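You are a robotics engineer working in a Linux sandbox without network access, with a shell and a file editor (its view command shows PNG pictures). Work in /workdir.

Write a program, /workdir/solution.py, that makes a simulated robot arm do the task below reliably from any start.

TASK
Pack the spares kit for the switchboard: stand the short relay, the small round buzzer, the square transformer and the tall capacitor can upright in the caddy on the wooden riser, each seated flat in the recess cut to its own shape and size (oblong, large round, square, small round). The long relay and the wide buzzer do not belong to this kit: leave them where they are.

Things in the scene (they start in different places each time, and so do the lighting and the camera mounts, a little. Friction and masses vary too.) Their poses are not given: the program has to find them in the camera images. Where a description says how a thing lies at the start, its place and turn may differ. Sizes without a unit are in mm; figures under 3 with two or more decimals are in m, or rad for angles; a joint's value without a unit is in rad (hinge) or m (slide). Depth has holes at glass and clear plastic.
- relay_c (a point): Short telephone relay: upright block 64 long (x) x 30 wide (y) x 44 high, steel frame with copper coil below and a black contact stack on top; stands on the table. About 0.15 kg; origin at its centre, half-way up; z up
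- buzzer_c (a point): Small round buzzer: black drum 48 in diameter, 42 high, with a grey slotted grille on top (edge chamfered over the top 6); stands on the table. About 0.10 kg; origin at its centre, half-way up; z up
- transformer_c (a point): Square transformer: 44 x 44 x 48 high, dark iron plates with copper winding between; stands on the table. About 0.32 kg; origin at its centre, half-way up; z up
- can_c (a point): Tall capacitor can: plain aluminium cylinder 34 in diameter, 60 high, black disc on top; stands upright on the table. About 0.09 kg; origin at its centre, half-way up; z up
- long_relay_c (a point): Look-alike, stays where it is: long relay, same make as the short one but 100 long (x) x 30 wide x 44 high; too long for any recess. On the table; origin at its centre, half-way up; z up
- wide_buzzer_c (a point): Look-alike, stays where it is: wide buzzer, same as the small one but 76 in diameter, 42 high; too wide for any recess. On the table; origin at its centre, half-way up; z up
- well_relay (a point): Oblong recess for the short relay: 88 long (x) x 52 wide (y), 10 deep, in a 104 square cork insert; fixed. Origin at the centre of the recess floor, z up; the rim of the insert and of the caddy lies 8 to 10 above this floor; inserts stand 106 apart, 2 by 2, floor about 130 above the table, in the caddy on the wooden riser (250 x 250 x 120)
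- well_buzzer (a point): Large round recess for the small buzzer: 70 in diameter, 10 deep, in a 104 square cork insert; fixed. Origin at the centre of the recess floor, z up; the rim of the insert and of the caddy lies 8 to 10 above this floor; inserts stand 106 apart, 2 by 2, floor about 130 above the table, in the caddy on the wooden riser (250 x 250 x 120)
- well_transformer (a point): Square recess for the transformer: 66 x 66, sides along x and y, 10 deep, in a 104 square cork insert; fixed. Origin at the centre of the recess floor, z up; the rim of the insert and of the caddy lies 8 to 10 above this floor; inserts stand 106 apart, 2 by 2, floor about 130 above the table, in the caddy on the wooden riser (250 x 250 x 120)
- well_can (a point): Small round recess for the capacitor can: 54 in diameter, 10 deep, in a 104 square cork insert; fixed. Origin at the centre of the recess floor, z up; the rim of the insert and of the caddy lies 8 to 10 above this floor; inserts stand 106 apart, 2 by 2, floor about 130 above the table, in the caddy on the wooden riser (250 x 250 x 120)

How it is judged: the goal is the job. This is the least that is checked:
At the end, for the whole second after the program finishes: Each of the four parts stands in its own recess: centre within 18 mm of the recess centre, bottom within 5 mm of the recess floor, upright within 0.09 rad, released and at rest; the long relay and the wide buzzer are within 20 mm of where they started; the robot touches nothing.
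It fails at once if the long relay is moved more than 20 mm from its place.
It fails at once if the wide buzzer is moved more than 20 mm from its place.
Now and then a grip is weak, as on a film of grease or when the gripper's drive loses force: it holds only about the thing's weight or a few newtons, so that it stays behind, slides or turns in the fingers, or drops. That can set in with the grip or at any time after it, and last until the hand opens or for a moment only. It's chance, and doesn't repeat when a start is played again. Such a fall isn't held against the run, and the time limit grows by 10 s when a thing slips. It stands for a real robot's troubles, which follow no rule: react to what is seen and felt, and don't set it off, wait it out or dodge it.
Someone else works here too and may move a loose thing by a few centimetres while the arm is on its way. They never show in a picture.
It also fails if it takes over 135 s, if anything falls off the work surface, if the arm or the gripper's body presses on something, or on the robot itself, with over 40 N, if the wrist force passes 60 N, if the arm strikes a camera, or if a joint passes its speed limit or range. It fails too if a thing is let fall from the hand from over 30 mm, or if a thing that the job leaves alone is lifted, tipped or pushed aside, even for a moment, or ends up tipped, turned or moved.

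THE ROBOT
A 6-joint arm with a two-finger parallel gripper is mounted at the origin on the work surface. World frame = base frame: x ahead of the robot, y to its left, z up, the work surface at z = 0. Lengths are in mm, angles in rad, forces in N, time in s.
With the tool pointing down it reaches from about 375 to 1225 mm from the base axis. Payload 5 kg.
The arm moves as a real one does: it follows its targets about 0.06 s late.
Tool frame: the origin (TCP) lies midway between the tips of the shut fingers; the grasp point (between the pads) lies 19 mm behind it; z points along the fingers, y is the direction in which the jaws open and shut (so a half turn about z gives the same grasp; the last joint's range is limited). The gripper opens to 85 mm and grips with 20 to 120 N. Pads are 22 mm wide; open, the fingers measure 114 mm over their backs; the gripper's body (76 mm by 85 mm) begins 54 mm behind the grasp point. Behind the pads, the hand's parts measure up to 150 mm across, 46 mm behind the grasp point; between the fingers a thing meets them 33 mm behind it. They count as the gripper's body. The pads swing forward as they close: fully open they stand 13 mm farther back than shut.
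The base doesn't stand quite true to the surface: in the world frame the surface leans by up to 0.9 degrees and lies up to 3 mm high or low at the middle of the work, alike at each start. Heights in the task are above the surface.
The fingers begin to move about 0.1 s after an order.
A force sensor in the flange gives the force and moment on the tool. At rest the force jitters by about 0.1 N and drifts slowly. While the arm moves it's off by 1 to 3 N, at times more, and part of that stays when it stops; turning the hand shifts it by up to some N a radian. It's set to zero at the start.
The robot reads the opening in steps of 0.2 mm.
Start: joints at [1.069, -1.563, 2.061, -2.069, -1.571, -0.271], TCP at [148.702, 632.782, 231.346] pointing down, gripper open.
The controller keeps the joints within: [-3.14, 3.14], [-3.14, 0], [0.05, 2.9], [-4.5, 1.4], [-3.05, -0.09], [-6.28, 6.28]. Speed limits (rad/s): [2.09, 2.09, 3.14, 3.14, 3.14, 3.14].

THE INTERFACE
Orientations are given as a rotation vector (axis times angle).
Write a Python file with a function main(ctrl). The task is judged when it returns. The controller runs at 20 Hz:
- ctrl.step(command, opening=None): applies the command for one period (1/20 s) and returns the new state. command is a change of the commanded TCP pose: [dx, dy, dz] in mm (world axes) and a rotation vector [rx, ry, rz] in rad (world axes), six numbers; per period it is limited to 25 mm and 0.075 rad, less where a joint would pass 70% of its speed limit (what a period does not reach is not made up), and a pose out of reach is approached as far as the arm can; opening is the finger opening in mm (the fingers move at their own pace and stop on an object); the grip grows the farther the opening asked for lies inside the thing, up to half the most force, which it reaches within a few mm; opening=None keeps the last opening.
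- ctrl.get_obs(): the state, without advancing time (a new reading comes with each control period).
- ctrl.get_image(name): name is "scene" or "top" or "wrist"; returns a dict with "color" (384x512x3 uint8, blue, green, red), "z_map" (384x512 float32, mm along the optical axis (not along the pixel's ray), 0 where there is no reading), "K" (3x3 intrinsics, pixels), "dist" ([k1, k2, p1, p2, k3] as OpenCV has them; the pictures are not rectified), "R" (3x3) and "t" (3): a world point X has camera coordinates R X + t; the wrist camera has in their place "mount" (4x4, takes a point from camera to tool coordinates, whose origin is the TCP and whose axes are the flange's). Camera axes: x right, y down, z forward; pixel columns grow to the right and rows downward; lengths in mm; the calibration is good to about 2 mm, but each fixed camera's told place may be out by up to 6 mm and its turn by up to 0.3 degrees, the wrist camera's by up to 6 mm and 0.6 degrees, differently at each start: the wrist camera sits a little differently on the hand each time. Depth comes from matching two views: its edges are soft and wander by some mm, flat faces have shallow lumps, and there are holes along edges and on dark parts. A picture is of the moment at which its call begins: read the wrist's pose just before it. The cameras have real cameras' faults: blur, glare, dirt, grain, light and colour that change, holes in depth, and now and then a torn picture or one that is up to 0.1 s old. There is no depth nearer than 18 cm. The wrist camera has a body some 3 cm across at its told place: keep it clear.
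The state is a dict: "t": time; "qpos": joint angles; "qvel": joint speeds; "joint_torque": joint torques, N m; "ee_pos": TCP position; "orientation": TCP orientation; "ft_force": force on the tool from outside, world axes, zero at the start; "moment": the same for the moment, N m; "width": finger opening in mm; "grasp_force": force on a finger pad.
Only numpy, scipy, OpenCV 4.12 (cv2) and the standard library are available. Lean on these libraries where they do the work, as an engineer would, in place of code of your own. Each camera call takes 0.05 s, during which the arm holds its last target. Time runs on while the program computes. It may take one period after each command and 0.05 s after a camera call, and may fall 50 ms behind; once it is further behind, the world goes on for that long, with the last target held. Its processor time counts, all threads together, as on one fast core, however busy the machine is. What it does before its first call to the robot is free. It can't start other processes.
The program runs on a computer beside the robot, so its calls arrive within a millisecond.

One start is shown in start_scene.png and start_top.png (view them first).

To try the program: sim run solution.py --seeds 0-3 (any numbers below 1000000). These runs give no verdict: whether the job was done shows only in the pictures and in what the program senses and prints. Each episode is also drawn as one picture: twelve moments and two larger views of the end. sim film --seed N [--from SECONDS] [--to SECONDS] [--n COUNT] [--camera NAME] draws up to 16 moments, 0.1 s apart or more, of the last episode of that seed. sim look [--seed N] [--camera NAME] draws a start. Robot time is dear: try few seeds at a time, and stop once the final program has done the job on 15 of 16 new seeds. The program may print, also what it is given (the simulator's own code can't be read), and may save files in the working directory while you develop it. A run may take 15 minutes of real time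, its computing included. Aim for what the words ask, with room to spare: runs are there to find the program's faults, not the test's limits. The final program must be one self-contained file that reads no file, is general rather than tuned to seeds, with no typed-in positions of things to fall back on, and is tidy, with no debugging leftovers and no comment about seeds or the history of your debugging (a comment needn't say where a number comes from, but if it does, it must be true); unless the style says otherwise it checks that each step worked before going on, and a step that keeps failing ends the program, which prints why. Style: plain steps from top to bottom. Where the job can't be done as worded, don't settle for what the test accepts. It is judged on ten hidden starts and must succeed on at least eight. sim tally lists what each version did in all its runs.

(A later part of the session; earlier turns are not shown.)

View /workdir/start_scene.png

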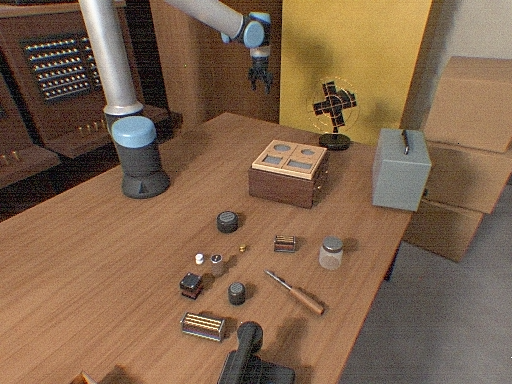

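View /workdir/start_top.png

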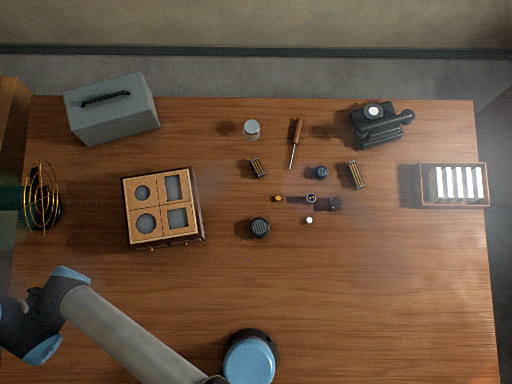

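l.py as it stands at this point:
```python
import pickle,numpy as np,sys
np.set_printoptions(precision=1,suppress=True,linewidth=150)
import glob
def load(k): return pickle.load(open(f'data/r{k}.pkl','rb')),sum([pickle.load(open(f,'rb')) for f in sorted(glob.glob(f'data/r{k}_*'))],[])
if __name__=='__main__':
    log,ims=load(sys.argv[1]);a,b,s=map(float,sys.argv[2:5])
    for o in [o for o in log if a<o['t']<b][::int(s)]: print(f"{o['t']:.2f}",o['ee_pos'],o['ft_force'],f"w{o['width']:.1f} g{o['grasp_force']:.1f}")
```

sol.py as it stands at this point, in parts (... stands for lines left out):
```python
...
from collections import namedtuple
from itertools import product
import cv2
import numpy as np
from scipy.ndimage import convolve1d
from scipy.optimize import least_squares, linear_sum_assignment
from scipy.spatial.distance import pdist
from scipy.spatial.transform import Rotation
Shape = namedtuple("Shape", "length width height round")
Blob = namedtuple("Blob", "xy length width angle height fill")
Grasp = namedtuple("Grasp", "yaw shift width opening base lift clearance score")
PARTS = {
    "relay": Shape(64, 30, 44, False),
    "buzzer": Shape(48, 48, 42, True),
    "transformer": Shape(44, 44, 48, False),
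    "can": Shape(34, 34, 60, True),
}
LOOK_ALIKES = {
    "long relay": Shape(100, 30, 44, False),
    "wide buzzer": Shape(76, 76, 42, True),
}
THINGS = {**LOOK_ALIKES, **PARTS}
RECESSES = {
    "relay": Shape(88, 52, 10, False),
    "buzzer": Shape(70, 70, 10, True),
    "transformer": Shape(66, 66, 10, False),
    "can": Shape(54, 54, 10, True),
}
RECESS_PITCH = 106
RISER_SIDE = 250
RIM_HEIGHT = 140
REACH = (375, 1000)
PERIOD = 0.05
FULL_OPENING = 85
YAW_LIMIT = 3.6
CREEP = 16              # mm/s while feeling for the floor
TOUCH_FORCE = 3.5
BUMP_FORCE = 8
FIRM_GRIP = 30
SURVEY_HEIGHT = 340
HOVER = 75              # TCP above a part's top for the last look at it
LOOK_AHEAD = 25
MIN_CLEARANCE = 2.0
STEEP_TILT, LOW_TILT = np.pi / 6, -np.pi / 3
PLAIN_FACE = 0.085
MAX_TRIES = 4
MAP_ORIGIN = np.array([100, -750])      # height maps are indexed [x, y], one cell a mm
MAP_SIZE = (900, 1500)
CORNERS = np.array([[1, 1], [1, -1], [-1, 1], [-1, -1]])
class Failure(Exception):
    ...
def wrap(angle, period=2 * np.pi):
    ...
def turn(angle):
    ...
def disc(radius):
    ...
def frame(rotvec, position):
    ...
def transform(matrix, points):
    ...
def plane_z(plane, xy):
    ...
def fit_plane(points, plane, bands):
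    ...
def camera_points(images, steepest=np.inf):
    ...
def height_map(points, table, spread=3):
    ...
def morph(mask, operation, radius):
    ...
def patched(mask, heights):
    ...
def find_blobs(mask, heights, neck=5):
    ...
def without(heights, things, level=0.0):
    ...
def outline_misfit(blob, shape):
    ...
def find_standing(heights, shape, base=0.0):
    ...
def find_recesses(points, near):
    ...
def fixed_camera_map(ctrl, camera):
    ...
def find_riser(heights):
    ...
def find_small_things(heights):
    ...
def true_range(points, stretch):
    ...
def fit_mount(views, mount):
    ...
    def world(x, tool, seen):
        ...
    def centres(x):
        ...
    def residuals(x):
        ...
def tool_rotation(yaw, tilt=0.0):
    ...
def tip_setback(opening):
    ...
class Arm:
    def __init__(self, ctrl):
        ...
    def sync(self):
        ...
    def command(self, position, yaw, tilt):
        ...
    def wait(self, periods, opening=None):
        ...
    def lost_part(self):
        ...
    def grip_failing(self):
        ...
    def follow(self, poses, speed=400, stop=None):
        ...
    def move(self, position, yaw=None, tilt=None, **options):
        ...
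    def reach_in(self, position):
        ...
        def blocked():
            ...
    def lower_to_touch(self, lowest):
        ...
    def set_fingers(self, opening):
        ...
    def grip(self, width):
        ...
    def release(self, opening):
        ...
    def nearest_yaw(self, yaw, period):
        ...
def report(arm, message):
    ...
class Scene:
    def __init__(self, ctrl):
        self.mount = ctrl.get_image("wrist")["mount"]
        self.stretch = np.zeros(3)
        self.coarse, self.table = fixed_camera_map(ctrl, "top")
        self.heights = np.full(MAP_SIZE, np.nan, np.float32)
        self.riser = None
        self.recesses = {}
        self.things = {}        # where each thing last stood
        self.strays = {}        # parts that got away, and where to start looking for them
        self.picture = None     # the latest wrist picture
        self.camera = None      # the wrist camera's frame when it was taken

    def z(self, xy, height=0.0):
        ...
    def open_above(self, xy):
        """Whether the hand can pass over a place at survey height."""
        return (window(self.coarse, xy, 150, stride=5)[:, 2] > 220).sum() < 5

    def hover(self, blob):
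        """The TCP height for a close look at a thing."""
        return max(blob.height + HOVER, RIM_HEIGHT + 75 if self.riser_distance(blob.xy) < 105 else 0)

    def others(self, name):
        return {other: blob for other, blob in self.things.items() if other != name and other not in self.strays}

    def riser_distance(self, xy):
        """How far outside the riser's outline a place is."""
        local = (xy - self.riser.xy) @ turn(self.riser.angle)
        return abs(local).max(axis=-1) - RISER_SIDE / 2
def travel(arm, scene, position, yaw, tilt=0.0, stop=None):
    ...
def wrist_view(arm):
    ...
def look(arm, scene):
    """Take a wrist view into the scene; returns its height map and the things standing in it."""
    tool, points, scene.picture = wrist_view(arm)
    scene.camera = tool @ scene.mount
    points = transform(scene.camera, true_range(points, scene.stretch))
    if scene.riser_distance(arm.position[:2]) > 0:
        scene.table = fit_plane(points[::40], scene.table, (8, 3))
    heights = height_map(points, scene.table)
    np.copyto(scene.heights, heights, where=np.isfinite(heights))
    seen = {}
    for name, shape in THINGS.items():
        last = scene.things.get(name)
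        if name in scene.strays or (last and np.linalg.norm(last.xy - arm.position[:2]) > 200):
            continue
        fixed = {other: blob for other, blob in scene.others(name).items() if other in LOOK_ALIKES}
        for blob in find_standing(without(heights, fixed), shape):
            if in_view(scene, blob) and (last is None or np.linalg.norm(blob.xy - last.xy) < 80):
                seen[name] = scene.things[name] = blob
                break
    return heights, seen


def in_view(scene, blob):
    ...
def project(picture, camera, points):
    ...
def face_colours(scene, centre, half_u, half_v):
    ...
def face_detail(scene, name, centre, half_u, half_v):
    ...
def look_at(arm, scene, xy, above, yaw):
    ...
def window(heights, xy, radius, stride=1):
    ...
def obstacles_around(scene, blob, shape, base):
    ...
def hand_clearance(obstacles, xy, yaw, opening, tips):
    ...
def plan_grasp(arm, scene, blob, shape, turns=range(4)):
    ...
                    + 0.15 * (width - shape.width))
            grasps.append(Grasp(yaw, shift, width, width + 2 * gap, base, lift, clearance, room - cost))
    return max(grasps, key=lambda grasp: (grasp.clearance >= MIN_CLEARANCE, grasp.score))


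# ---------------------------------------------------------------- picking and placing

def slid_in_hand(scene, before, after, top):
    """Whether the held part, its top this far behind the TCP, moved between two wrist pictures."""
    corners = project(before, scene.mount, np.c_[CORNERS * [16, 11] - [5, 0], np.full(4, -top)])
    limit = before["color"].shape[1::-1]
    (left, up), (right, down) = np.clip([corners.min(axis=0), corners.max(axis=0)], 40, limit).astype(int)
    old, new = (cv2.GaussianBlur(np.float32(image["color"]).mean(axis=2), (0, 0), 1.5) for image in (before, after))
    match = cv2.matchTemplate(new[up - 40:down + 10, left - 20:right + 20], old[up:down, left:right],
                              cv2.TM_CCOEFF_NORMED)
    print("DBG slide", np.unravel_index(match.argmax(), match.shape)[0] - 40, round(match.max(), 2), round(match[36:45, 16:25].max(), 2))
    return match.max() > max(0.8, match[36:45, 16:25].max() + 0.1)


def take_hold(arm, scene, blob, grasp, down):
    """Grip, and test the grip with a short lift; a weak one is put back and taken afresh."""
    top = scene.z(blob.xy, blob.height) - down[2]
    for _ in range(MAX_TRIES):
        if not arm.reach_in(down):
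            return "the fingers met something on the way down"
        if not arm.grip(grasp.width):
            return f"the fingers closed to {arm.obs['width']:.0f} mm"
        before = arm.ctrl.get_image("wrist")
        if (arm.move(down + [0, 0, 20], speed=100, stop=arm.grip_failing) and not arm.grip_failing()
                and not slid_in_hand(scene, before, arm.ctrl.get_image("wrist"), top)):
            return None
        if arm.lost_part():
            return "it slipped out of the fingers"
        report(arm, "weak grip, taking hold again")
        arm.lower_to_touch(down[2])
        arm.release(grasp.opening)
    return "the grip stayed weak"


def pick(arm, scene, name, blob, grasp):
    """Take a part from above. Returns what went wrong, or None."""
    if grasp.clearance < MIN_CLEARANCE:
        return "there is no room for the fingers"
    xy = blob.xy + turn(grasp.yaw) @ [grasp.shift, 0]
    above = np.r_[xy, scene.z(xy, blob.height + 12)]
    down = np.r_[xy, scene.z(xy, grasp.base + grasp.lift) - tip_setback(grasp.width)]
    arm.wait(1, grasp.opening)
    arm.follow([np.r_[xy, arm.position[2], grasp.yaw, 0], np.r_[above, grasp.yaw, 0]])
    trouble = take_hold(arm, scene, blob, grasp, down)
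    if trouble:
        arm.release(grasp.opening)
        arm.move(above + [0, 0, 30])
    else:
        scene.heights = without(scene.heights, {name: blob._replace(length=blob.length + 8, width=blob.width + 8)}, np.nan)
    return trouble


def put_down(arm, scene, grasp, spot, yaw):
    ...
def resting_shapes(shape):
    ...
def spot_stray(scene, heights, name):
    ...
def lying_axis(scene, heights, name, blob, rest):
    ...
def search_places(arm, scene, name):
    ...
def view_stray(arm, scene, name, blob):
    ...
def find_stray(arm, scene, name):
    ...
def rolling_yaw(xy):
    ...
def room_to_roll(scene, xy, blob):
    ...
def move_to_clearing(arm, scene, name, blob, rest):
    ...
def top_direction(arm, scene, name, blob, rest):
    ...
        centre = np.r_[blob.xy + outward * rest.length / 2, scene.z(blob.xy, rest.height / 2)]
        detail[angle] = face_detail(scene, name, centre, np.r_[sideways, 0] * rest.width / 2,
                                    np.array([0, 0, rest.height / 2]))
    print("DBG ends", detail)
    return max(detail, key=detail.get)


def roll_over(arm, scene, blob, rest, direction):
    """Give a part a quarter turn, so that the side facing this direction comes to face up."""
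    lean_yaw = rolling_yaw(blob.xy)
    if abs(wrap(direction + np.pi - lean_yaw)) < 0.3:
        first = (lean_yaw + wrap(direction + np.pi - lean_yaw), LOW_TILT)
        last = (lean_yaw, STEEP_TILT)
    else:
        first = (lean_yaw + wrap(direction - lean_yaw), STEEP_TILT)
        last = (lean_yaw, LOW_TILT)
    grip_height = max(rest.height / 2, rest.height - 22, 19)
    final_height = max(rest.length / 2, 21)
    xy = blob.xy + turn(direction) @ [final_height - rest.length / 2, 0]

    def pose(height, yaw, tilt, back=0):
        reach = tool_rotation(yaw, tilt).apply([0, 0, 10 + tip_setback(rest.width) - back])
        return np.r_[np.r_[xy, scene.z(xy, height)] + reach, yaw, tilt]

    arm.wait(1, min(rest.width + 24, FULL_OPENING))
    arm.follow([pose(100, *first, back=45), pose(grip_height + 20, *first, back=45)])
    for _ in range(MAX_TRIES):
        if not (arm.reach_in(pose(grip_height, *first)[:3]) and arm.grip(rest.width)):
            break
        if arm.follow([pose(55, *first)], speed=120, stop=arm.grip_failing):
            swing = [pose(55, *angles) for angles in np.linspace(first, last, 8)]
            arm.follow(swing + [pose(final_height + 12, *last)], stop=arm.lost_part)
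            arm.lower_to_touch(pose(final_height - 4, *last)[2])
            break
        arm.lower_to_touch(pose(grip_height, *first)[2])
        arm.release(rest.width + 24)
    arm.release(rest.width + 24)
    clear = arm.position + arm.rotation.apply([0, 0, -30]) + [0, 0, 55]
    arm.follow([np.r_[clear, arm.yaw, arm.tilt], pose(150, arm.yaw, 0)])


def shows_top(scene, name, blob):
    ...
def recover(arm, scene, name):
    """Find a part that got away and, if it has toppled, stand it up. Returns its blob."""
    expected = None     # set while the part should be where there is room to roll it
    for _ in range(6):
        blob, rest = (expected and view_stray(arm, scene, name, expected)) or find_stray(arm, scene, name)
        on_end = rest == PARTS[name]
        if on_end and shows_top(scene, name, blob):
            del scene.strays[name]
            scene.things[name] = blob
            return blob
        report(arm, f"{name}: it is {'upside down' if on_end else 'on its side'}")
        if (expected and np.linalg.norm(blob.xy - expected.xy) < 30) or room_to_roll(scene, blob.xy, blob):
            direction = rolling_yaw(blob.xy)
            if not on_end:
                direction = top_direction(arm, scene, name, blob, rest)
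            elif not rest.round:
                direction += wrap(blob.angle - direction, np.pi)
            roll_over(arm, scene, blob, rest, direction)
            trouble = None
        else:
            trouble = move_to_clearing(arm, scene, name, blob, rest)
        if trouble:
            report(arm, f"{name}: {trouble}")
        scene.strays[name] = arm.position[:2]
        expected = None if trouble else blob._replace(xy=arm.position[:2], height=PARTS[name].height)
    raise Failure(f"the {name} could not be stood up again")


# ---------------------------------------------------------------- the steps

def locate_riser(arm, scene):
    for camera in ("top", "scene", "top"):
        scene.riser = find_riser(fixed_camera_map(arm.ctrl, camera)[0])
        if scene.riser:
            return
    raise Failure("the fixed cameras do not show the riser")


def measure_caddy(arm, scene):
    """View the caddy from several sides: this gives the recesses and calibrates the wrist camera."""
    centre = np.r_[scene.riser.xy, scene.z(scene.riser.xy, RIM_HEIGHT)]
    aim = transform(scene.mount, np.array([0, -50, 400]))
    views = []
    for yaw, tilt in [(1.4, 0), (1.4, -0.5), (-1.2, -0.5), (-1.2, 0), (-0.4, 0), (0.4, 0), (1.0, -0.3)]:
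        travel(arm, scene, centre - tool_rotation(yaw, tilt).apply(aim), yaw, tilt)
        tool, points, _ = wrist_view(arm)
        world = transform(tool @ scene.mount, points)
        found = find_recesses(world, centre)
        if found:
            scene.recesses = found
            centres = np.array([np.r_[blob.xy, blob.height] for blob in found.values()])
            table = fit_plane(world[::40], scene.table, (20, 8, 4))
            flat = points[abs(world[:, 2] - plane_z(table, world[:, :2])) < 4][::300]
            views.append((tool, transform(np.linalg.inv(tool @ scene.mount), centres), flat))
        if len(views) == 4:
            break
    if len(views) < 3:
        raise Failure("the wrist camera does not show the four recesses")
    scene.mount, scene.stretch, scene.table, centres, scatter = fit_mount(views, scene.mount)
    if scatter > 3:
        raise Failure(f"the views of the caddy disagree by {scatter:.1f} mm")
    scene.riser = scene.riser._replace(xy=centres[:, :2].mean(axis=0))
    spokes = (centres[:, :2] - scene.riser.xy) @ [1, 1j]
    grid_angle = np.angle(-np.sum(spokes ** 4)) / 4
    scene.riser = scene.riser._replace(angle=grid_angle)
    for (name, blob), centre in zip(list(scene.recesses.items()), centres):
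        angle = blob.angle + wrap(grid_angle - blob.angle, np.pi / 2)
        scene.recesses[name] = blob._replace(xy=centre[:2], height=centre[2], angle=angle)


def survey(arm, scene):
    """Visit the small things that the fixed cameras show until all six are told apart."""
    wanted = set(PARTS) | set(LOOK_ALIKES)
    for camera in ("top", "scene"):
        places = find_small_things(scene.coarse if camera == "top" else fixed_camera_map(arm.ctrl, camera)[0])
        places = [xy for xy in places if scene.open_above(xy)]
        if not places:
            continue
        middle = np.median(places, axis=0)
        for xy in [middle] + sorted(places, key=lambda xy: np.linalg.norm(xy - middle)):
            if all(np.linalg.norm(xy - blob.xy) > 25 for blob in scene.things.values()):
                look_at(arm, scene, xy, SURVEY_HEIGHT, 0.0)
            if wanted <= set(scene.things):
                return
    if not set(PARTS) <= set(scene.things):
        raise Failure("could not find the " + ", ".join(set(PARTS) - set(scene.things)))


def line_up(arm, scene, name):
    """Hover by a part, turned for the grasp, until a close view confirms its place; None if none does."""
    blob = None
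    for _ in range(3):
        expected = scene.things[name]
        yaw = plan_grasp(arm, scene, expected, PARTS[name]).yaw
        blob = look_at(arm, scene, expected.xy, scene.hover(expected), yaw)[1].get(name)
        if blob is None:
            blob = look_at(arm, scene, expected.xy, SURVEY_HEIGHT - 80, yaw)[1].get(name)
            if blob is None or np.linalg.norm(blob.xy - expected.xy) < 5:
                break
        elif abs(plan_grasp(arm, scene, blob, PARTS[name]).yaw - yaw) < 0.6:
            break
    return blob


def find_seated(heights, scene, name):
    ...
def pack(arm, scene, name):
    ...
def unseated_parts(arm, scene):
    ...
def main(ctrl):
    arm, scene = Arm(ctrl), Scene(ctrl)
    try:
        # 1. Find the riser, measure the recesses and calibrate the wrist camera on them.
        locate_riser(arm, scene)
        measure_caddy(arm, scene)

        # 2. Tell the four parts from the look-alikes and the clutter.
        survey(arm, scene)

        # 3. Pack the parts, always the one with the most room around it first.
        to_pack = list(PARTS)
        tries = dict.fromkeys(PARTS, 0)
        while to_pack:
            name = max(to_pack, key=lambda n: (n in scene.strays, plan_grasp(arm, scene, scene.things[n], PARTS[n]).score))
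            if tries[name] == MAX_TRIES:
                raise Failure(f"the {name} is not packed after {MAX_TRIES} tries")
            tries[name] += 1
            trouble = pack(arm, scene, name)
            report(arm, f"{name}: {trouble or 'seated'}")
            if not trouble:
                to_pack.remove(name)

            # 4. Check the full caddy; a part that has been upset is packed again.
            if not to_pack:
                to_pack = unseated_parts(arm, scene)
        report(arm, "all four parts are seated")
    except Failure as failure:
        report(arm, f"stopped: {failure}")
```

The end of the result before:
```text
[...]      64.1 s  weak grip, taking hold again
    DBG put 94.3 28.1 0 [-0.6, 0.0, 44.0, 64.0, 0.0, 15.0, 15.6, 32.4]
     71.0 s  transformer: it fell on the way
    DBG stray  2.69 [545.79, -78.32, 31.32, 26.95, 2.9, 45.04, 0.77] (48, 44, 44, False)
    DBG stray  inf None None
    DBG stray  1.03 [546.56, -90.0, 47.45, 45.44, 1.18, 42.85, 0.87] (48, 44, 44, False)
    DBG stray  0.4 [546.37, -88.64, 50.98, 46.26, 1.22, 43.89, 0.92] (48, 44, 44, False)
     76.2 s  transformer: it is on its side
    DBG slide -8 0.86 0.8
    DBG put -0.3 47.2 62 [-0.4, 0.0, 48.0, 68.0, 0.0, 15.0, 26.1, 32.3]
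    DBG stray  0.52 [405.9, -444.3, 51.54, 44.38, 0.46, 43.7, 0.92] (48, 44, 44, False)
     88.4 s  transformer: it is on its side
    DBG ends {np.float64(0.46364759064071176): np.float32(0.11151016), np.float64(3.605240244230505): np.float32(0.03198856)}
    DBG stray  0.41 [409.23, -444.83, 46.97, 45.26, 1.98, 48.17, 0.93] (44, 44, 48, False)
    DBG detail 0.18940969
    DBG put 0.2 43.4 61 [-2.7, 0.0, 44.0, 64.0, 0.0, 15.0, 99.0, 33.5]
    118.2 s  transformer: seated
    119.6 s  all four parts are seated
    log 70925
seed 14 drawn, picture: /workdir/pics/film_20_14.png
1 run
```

```bash
cd /workdir; cat > t3.py <<'E'
from sol import *
from l import load
import sys
log,ims=load(int(sys.argv[1]));out=[]
class C:
    def get_obs(s): return s.q[0][1]
    def get_image(s,n): return s.q.pop(0)[2]
c=C();c.q=list(ims);arm=Arm(c);sc=Scene(c);locate_riser(arm,sc)
print([(x[0][0],round(x[1]['t'],1)) for x in c.q if x[1]['t']<36][::3])
c.q=[x for x in c.q if x[0]=='wrist'][12:]
while c.q[0][1]['t']<float(sys.argv[2]):
    arm.obs=c.get_obs();arm.sync();H,seen=look(arm,sc)
    print(round(arm.obs['t'],1),arm.position.round(),list(seen),[(n,round(outline_misfit(b,s),2),in_view(sc,b)) for n,s in THINGS.items() if n not in sc.things for b in find_standing(H,s)])
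    out.append(sc.picture['color'])
out=out[:6]+[x[2]['color'] for x in c.q if x[1]['ee_pos'][2]<50][:3]
out+=[out[0]*0]*9
cv2.imwrite('m.png',np.vstack([np.hstack(out[i:i+3]) for i in(0,3,6)]))
E
python3 t3.py 14835 28; sim film --seed 13 --from 44 --to 82 --n 16
```

View /workdir/m.png

```text
[('w', 2.3), ('w', 3.9), ('w', 7.0), ('w', 8.6), ('w', 10.6), ('w', 11.8), ('w', 13.3), ('w', 15.2), ('s', 15.3), ('w', 17.0), ('w', 18.8), ('w', 19.8), ('w', 22.5), ('w', 25.7), ('w', 28.3), ('w', 32.2)]
10.6 [ 473. -168.  342.] ['buzzer', 'transformer', 'can'] [('long relay', 0.19, np.False_), ('long relay', 0.45, np.False_), ('relay', 0.52, np.False_)]
11.8 [ 563. -174.  341.] ['wide buzzer', 'transformer', 'can'] [('long relay', 0.25, np.False_), ('long relay', 0.73, np.False_), ('relay', 0.51, np.False_)]
13.3 [ 467. -398.  340.] ['relay', 'can'] [('long relay', 0.25, np.False_), ('long relay', 0.57, np.False_)]
15.2 [ 839. -163.  340.] [] []
17.0 [ 518. -107.  341.] ['wide buzzer', 'buzzer', 'transformer', 'can'] [('long relay', 0.17, np.False_), ('long relay', 0.64, np.False_)]
18.8 [747. 144. 343.] [] []
19.8 [796. 146. 344.] [] []
22.5 [ 518. -622.  338.] [] []
25.7 [528. 497. 343.] [] []
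picture: /workdir/pics/part_0_13.png
```

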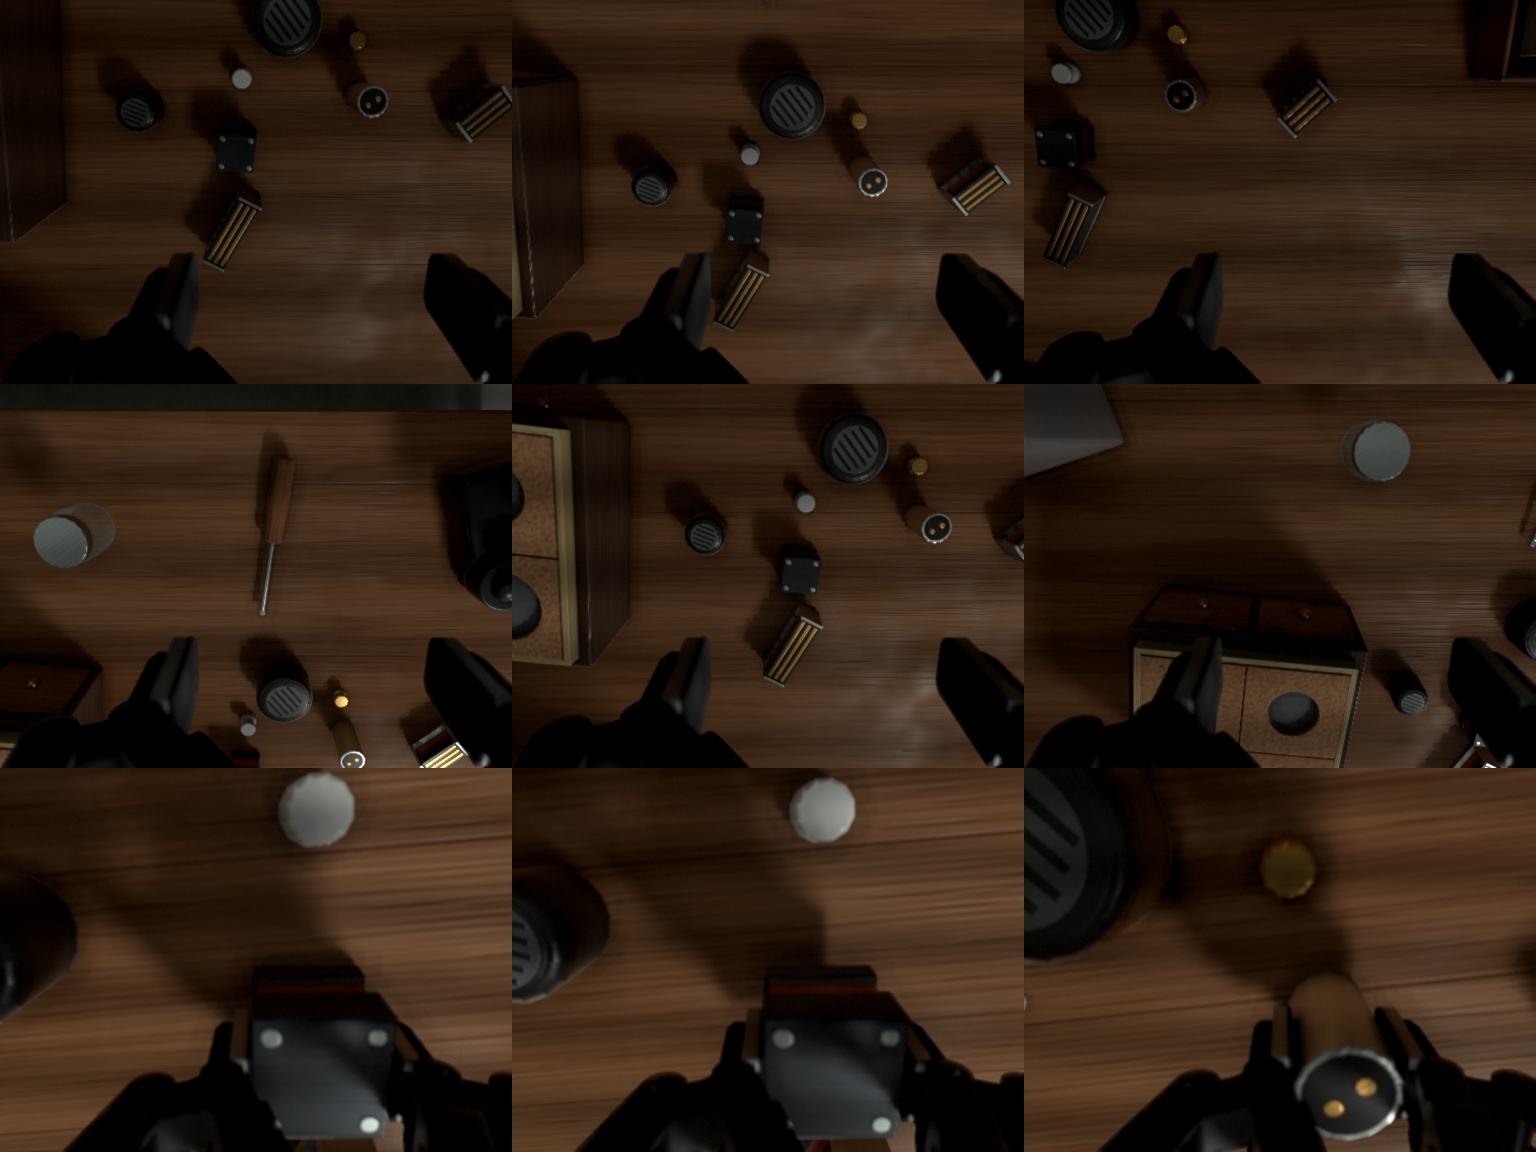

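```bash
cd /workdir; python3 - <<'E'
s=open('sol.py').read()
def rep(a,b,new):
    global s
    i=s.index(a);j=s.index(b,i) if b else len(s);s=s[:i]+new+s[j:]
def sub(a,b):
    global s
    assert s.count(a)==1,(a,s.count(a));s=s.replace(a,b)
rep("def survey","def line_up",'''def survey(arm, scene):
    """Visit the small things not yet identified, from the middle outwards, until all six are known."""
    maps = [scene.coarse, scene.side_view]
    places = [xy for heights in maps for xy in find_small_things(heights)]
    if not places:
        raise Failure("the fixed cameras show no parts")
    visited = [np.median(places, axis=0)]
    for _ in range(9):
        look_at(arm, scene, visited[-1], SURVEY_HEIGHT, 0.0)
        if len(scene.things) == len(THINGS):
            break
        done = visited + [blob.xy for blob in scene.things.values()]
        places = [xy for heights in maps + [scene.heights] for xy in find_small_things(without(heights, scene.things))
                  if np.linalg.norm(done - xy, axis=1).min() > 45
                  and scene.riser_distance(xy) > 30 and scene.open_above(xy)]
        if not places:
            break
        visited.append(min(places, key=lambda xy: np.linalg.norm(xy - visited[0])))
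    missing = [name for name in PARTS if name not in scene.things]
    if missing:
        raise Failure("could not find the " + ", ".join(missing))


''')
sub('''        self.heights = np.full(MAP_SIZE, np.nan, np.float32)
''','''        self.side_view = fixed_camera_map(ctrl, "scene")[0]
        self.heights = np.full(MAP_SIZE, np.nan, np.float32)    # all wrist views, the latest on top
''')
rep("def locate_riser","def measure_caddy",'''def locate_riser(scene):
    scene.riser = find_riser(scene.coarse) or find_riser(scene.side_view)
    if scene.riser is None:
        raise Failure("the fixed cameras do not show the riser")


''')
sub("locate_riser(arm, scene)","locate_riser(scene)")
sub('''    np.copyto(scene.heights, heights, where=np.isfinite(heights))
    seen = {}''','''    seen = {}''')
sub('''                seen[name] = scene.things[name] = blob
                break
''','''                if last and np.linalg.norm(blob.xy - last.xy) > 6:
                    scene.forget(name, last)
                seen[name] = scene.things[name] = blob
                break
    np.copyto(scene.heights, heights, where=np.isfinite(heights))
''')
sub('''    def others(self, name):
''','''    def forget(self, name, blob):
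        """Wipe a thing that has left its place from the map."""
        grown = blob._replace(length=blob.length + 4, width=blob.width + 4)
        self.heights = without(self.heights, {name: grown}, np.nan)

    def others(self, name):
        """The other things whose places are known."""
''')
sub("scene.heights = without(scene.heights, {name: blob._replace(length=blob.length + 8, width=blob.width + 8)}, np.nan)","scene.forget(name, blob)")
sub('''            roll_over(arm, scene, blob, rest, direction)
''','''            roll_over(arm, scene, blob, rest, direction)
            scene.forget(name, blob)
''')
rep("def slid_in_hand","def take_hold",'''def fine_detail(picture):
    """The picture in grey, without grain and without soft shadows."""
    grey = np.float32(picture["color"]).mean(axis=2)
    return cv2.GaussianBlur(grey, (0, 0), 1.5) - cv2.GaussianBlur(grey, (0, 0), 5)


def slid_in_hand(scene, before, after, width, top):
    """Whether the held part, its top this far behind the TCP, moved between two wrist pictures."""
    corners = project(before, scene.mount, np.c_[CORNERS * [19, 0.42 * width], np.full(4, -top)])
    size = before["color"].shape[1::-1]
    (left, up), (right, down) = np.clip([corners.min(axis=0), corners.max(axis=0)], 40, size).astype(int)
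    match = cv2.matchTemplate(fine_detail(after)[up - 40:down + 10, left - 20:right + 20],
                              fine_detail(before)[up:down, left:right], cv2.TM_CCOEFF_NORMED)
    unmoved = match[36:45, 16:25].max()
    print("DBG slide", np.unravel_index(match.argmax(), match.shape)[0] - 40, round(match.max(), 2), round(unmoved, 2))
    return match.max() > max(0.5, unmoved + 0.12)


''')
sub('arm.ctrl.get_image("wrist"), top)','arm.ctrl.get_image("wrist"), grasp.width, top)')
open('sol.py','w').write(s)
E
cat > t4.py <<'E'
from sol import *
from l import load
for k in (14835,98486,70925,63709,9080):
    log,ims=load(k);w=[x for x in ims if x[0]=='wrist'];print(k)
    class S: mount=w[0][2]['mount']
    for a,b in zip(w,w[1:]):
        if a[1]['grasp_force']>20 and b[1]['grasp_force']>20 and b[1]['t']-a[1]['t']<1.5:
            wd=a[1]['width'];print(round(wd),end=' ');r=slid_in_hand(S,a[2],b[2],wd+1,41 if abs(wd-33)<1 else 32)
            if r:print('  TRUE')
E
python3 t4.py
```

View /workdir/pics/part_0_13.png

```text
14835
43 DBG slide 0 0.99 0.99
33 DBG slide 0 0.99 0.99
46 DBG slide 0 0.98 0.98
46 DBG slide 0 0.92 0.92
46 DBG slide 0 0.98 0.98
29 DBG slide 1 0.99 0.99
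98486
46 DBG slide 0 0.99 0.99
33 DBG slide 0 0.98 0.98
32 DBG slide 0 0.99 0.99
33 DBG slide 0 0.99 0.99
43 DBG slide 0 1.0 1.0
29 DBG slide 0 1.0 1.0
70925
46 DBG slide 0 0.99 0.99
29 DBG slide 0 1.0 1.0
33 DBG slide 0 1.0 1.0
43 DBG slide 0 0.98 0.98
47 DBG slide -2 0.81 0.81
43 DBG slide 0 0.99 0.99
63709
46 DBG slide 0 0.98 0.98
46 DBG slide -33 0.52 0.25
  TRUE
46 DBG slide -33 0.52 0.25
  TRUE
46 DBG slide -32 0.55 0.26
  TRUE
29 DBG slide 0 1.0 1.0
43 DBG slide 0 1.0 1.0
63 DBG slide 0 0.99 0.99
9080
43 DBG slide 0 0.98 0.98
47 DBG slide 0 1.0 1.0
43 DBG slide 0 1.0 1.0
33 DBG slide 0 1.0 1.0
59 DBG slide 0 0.91 0.91
```

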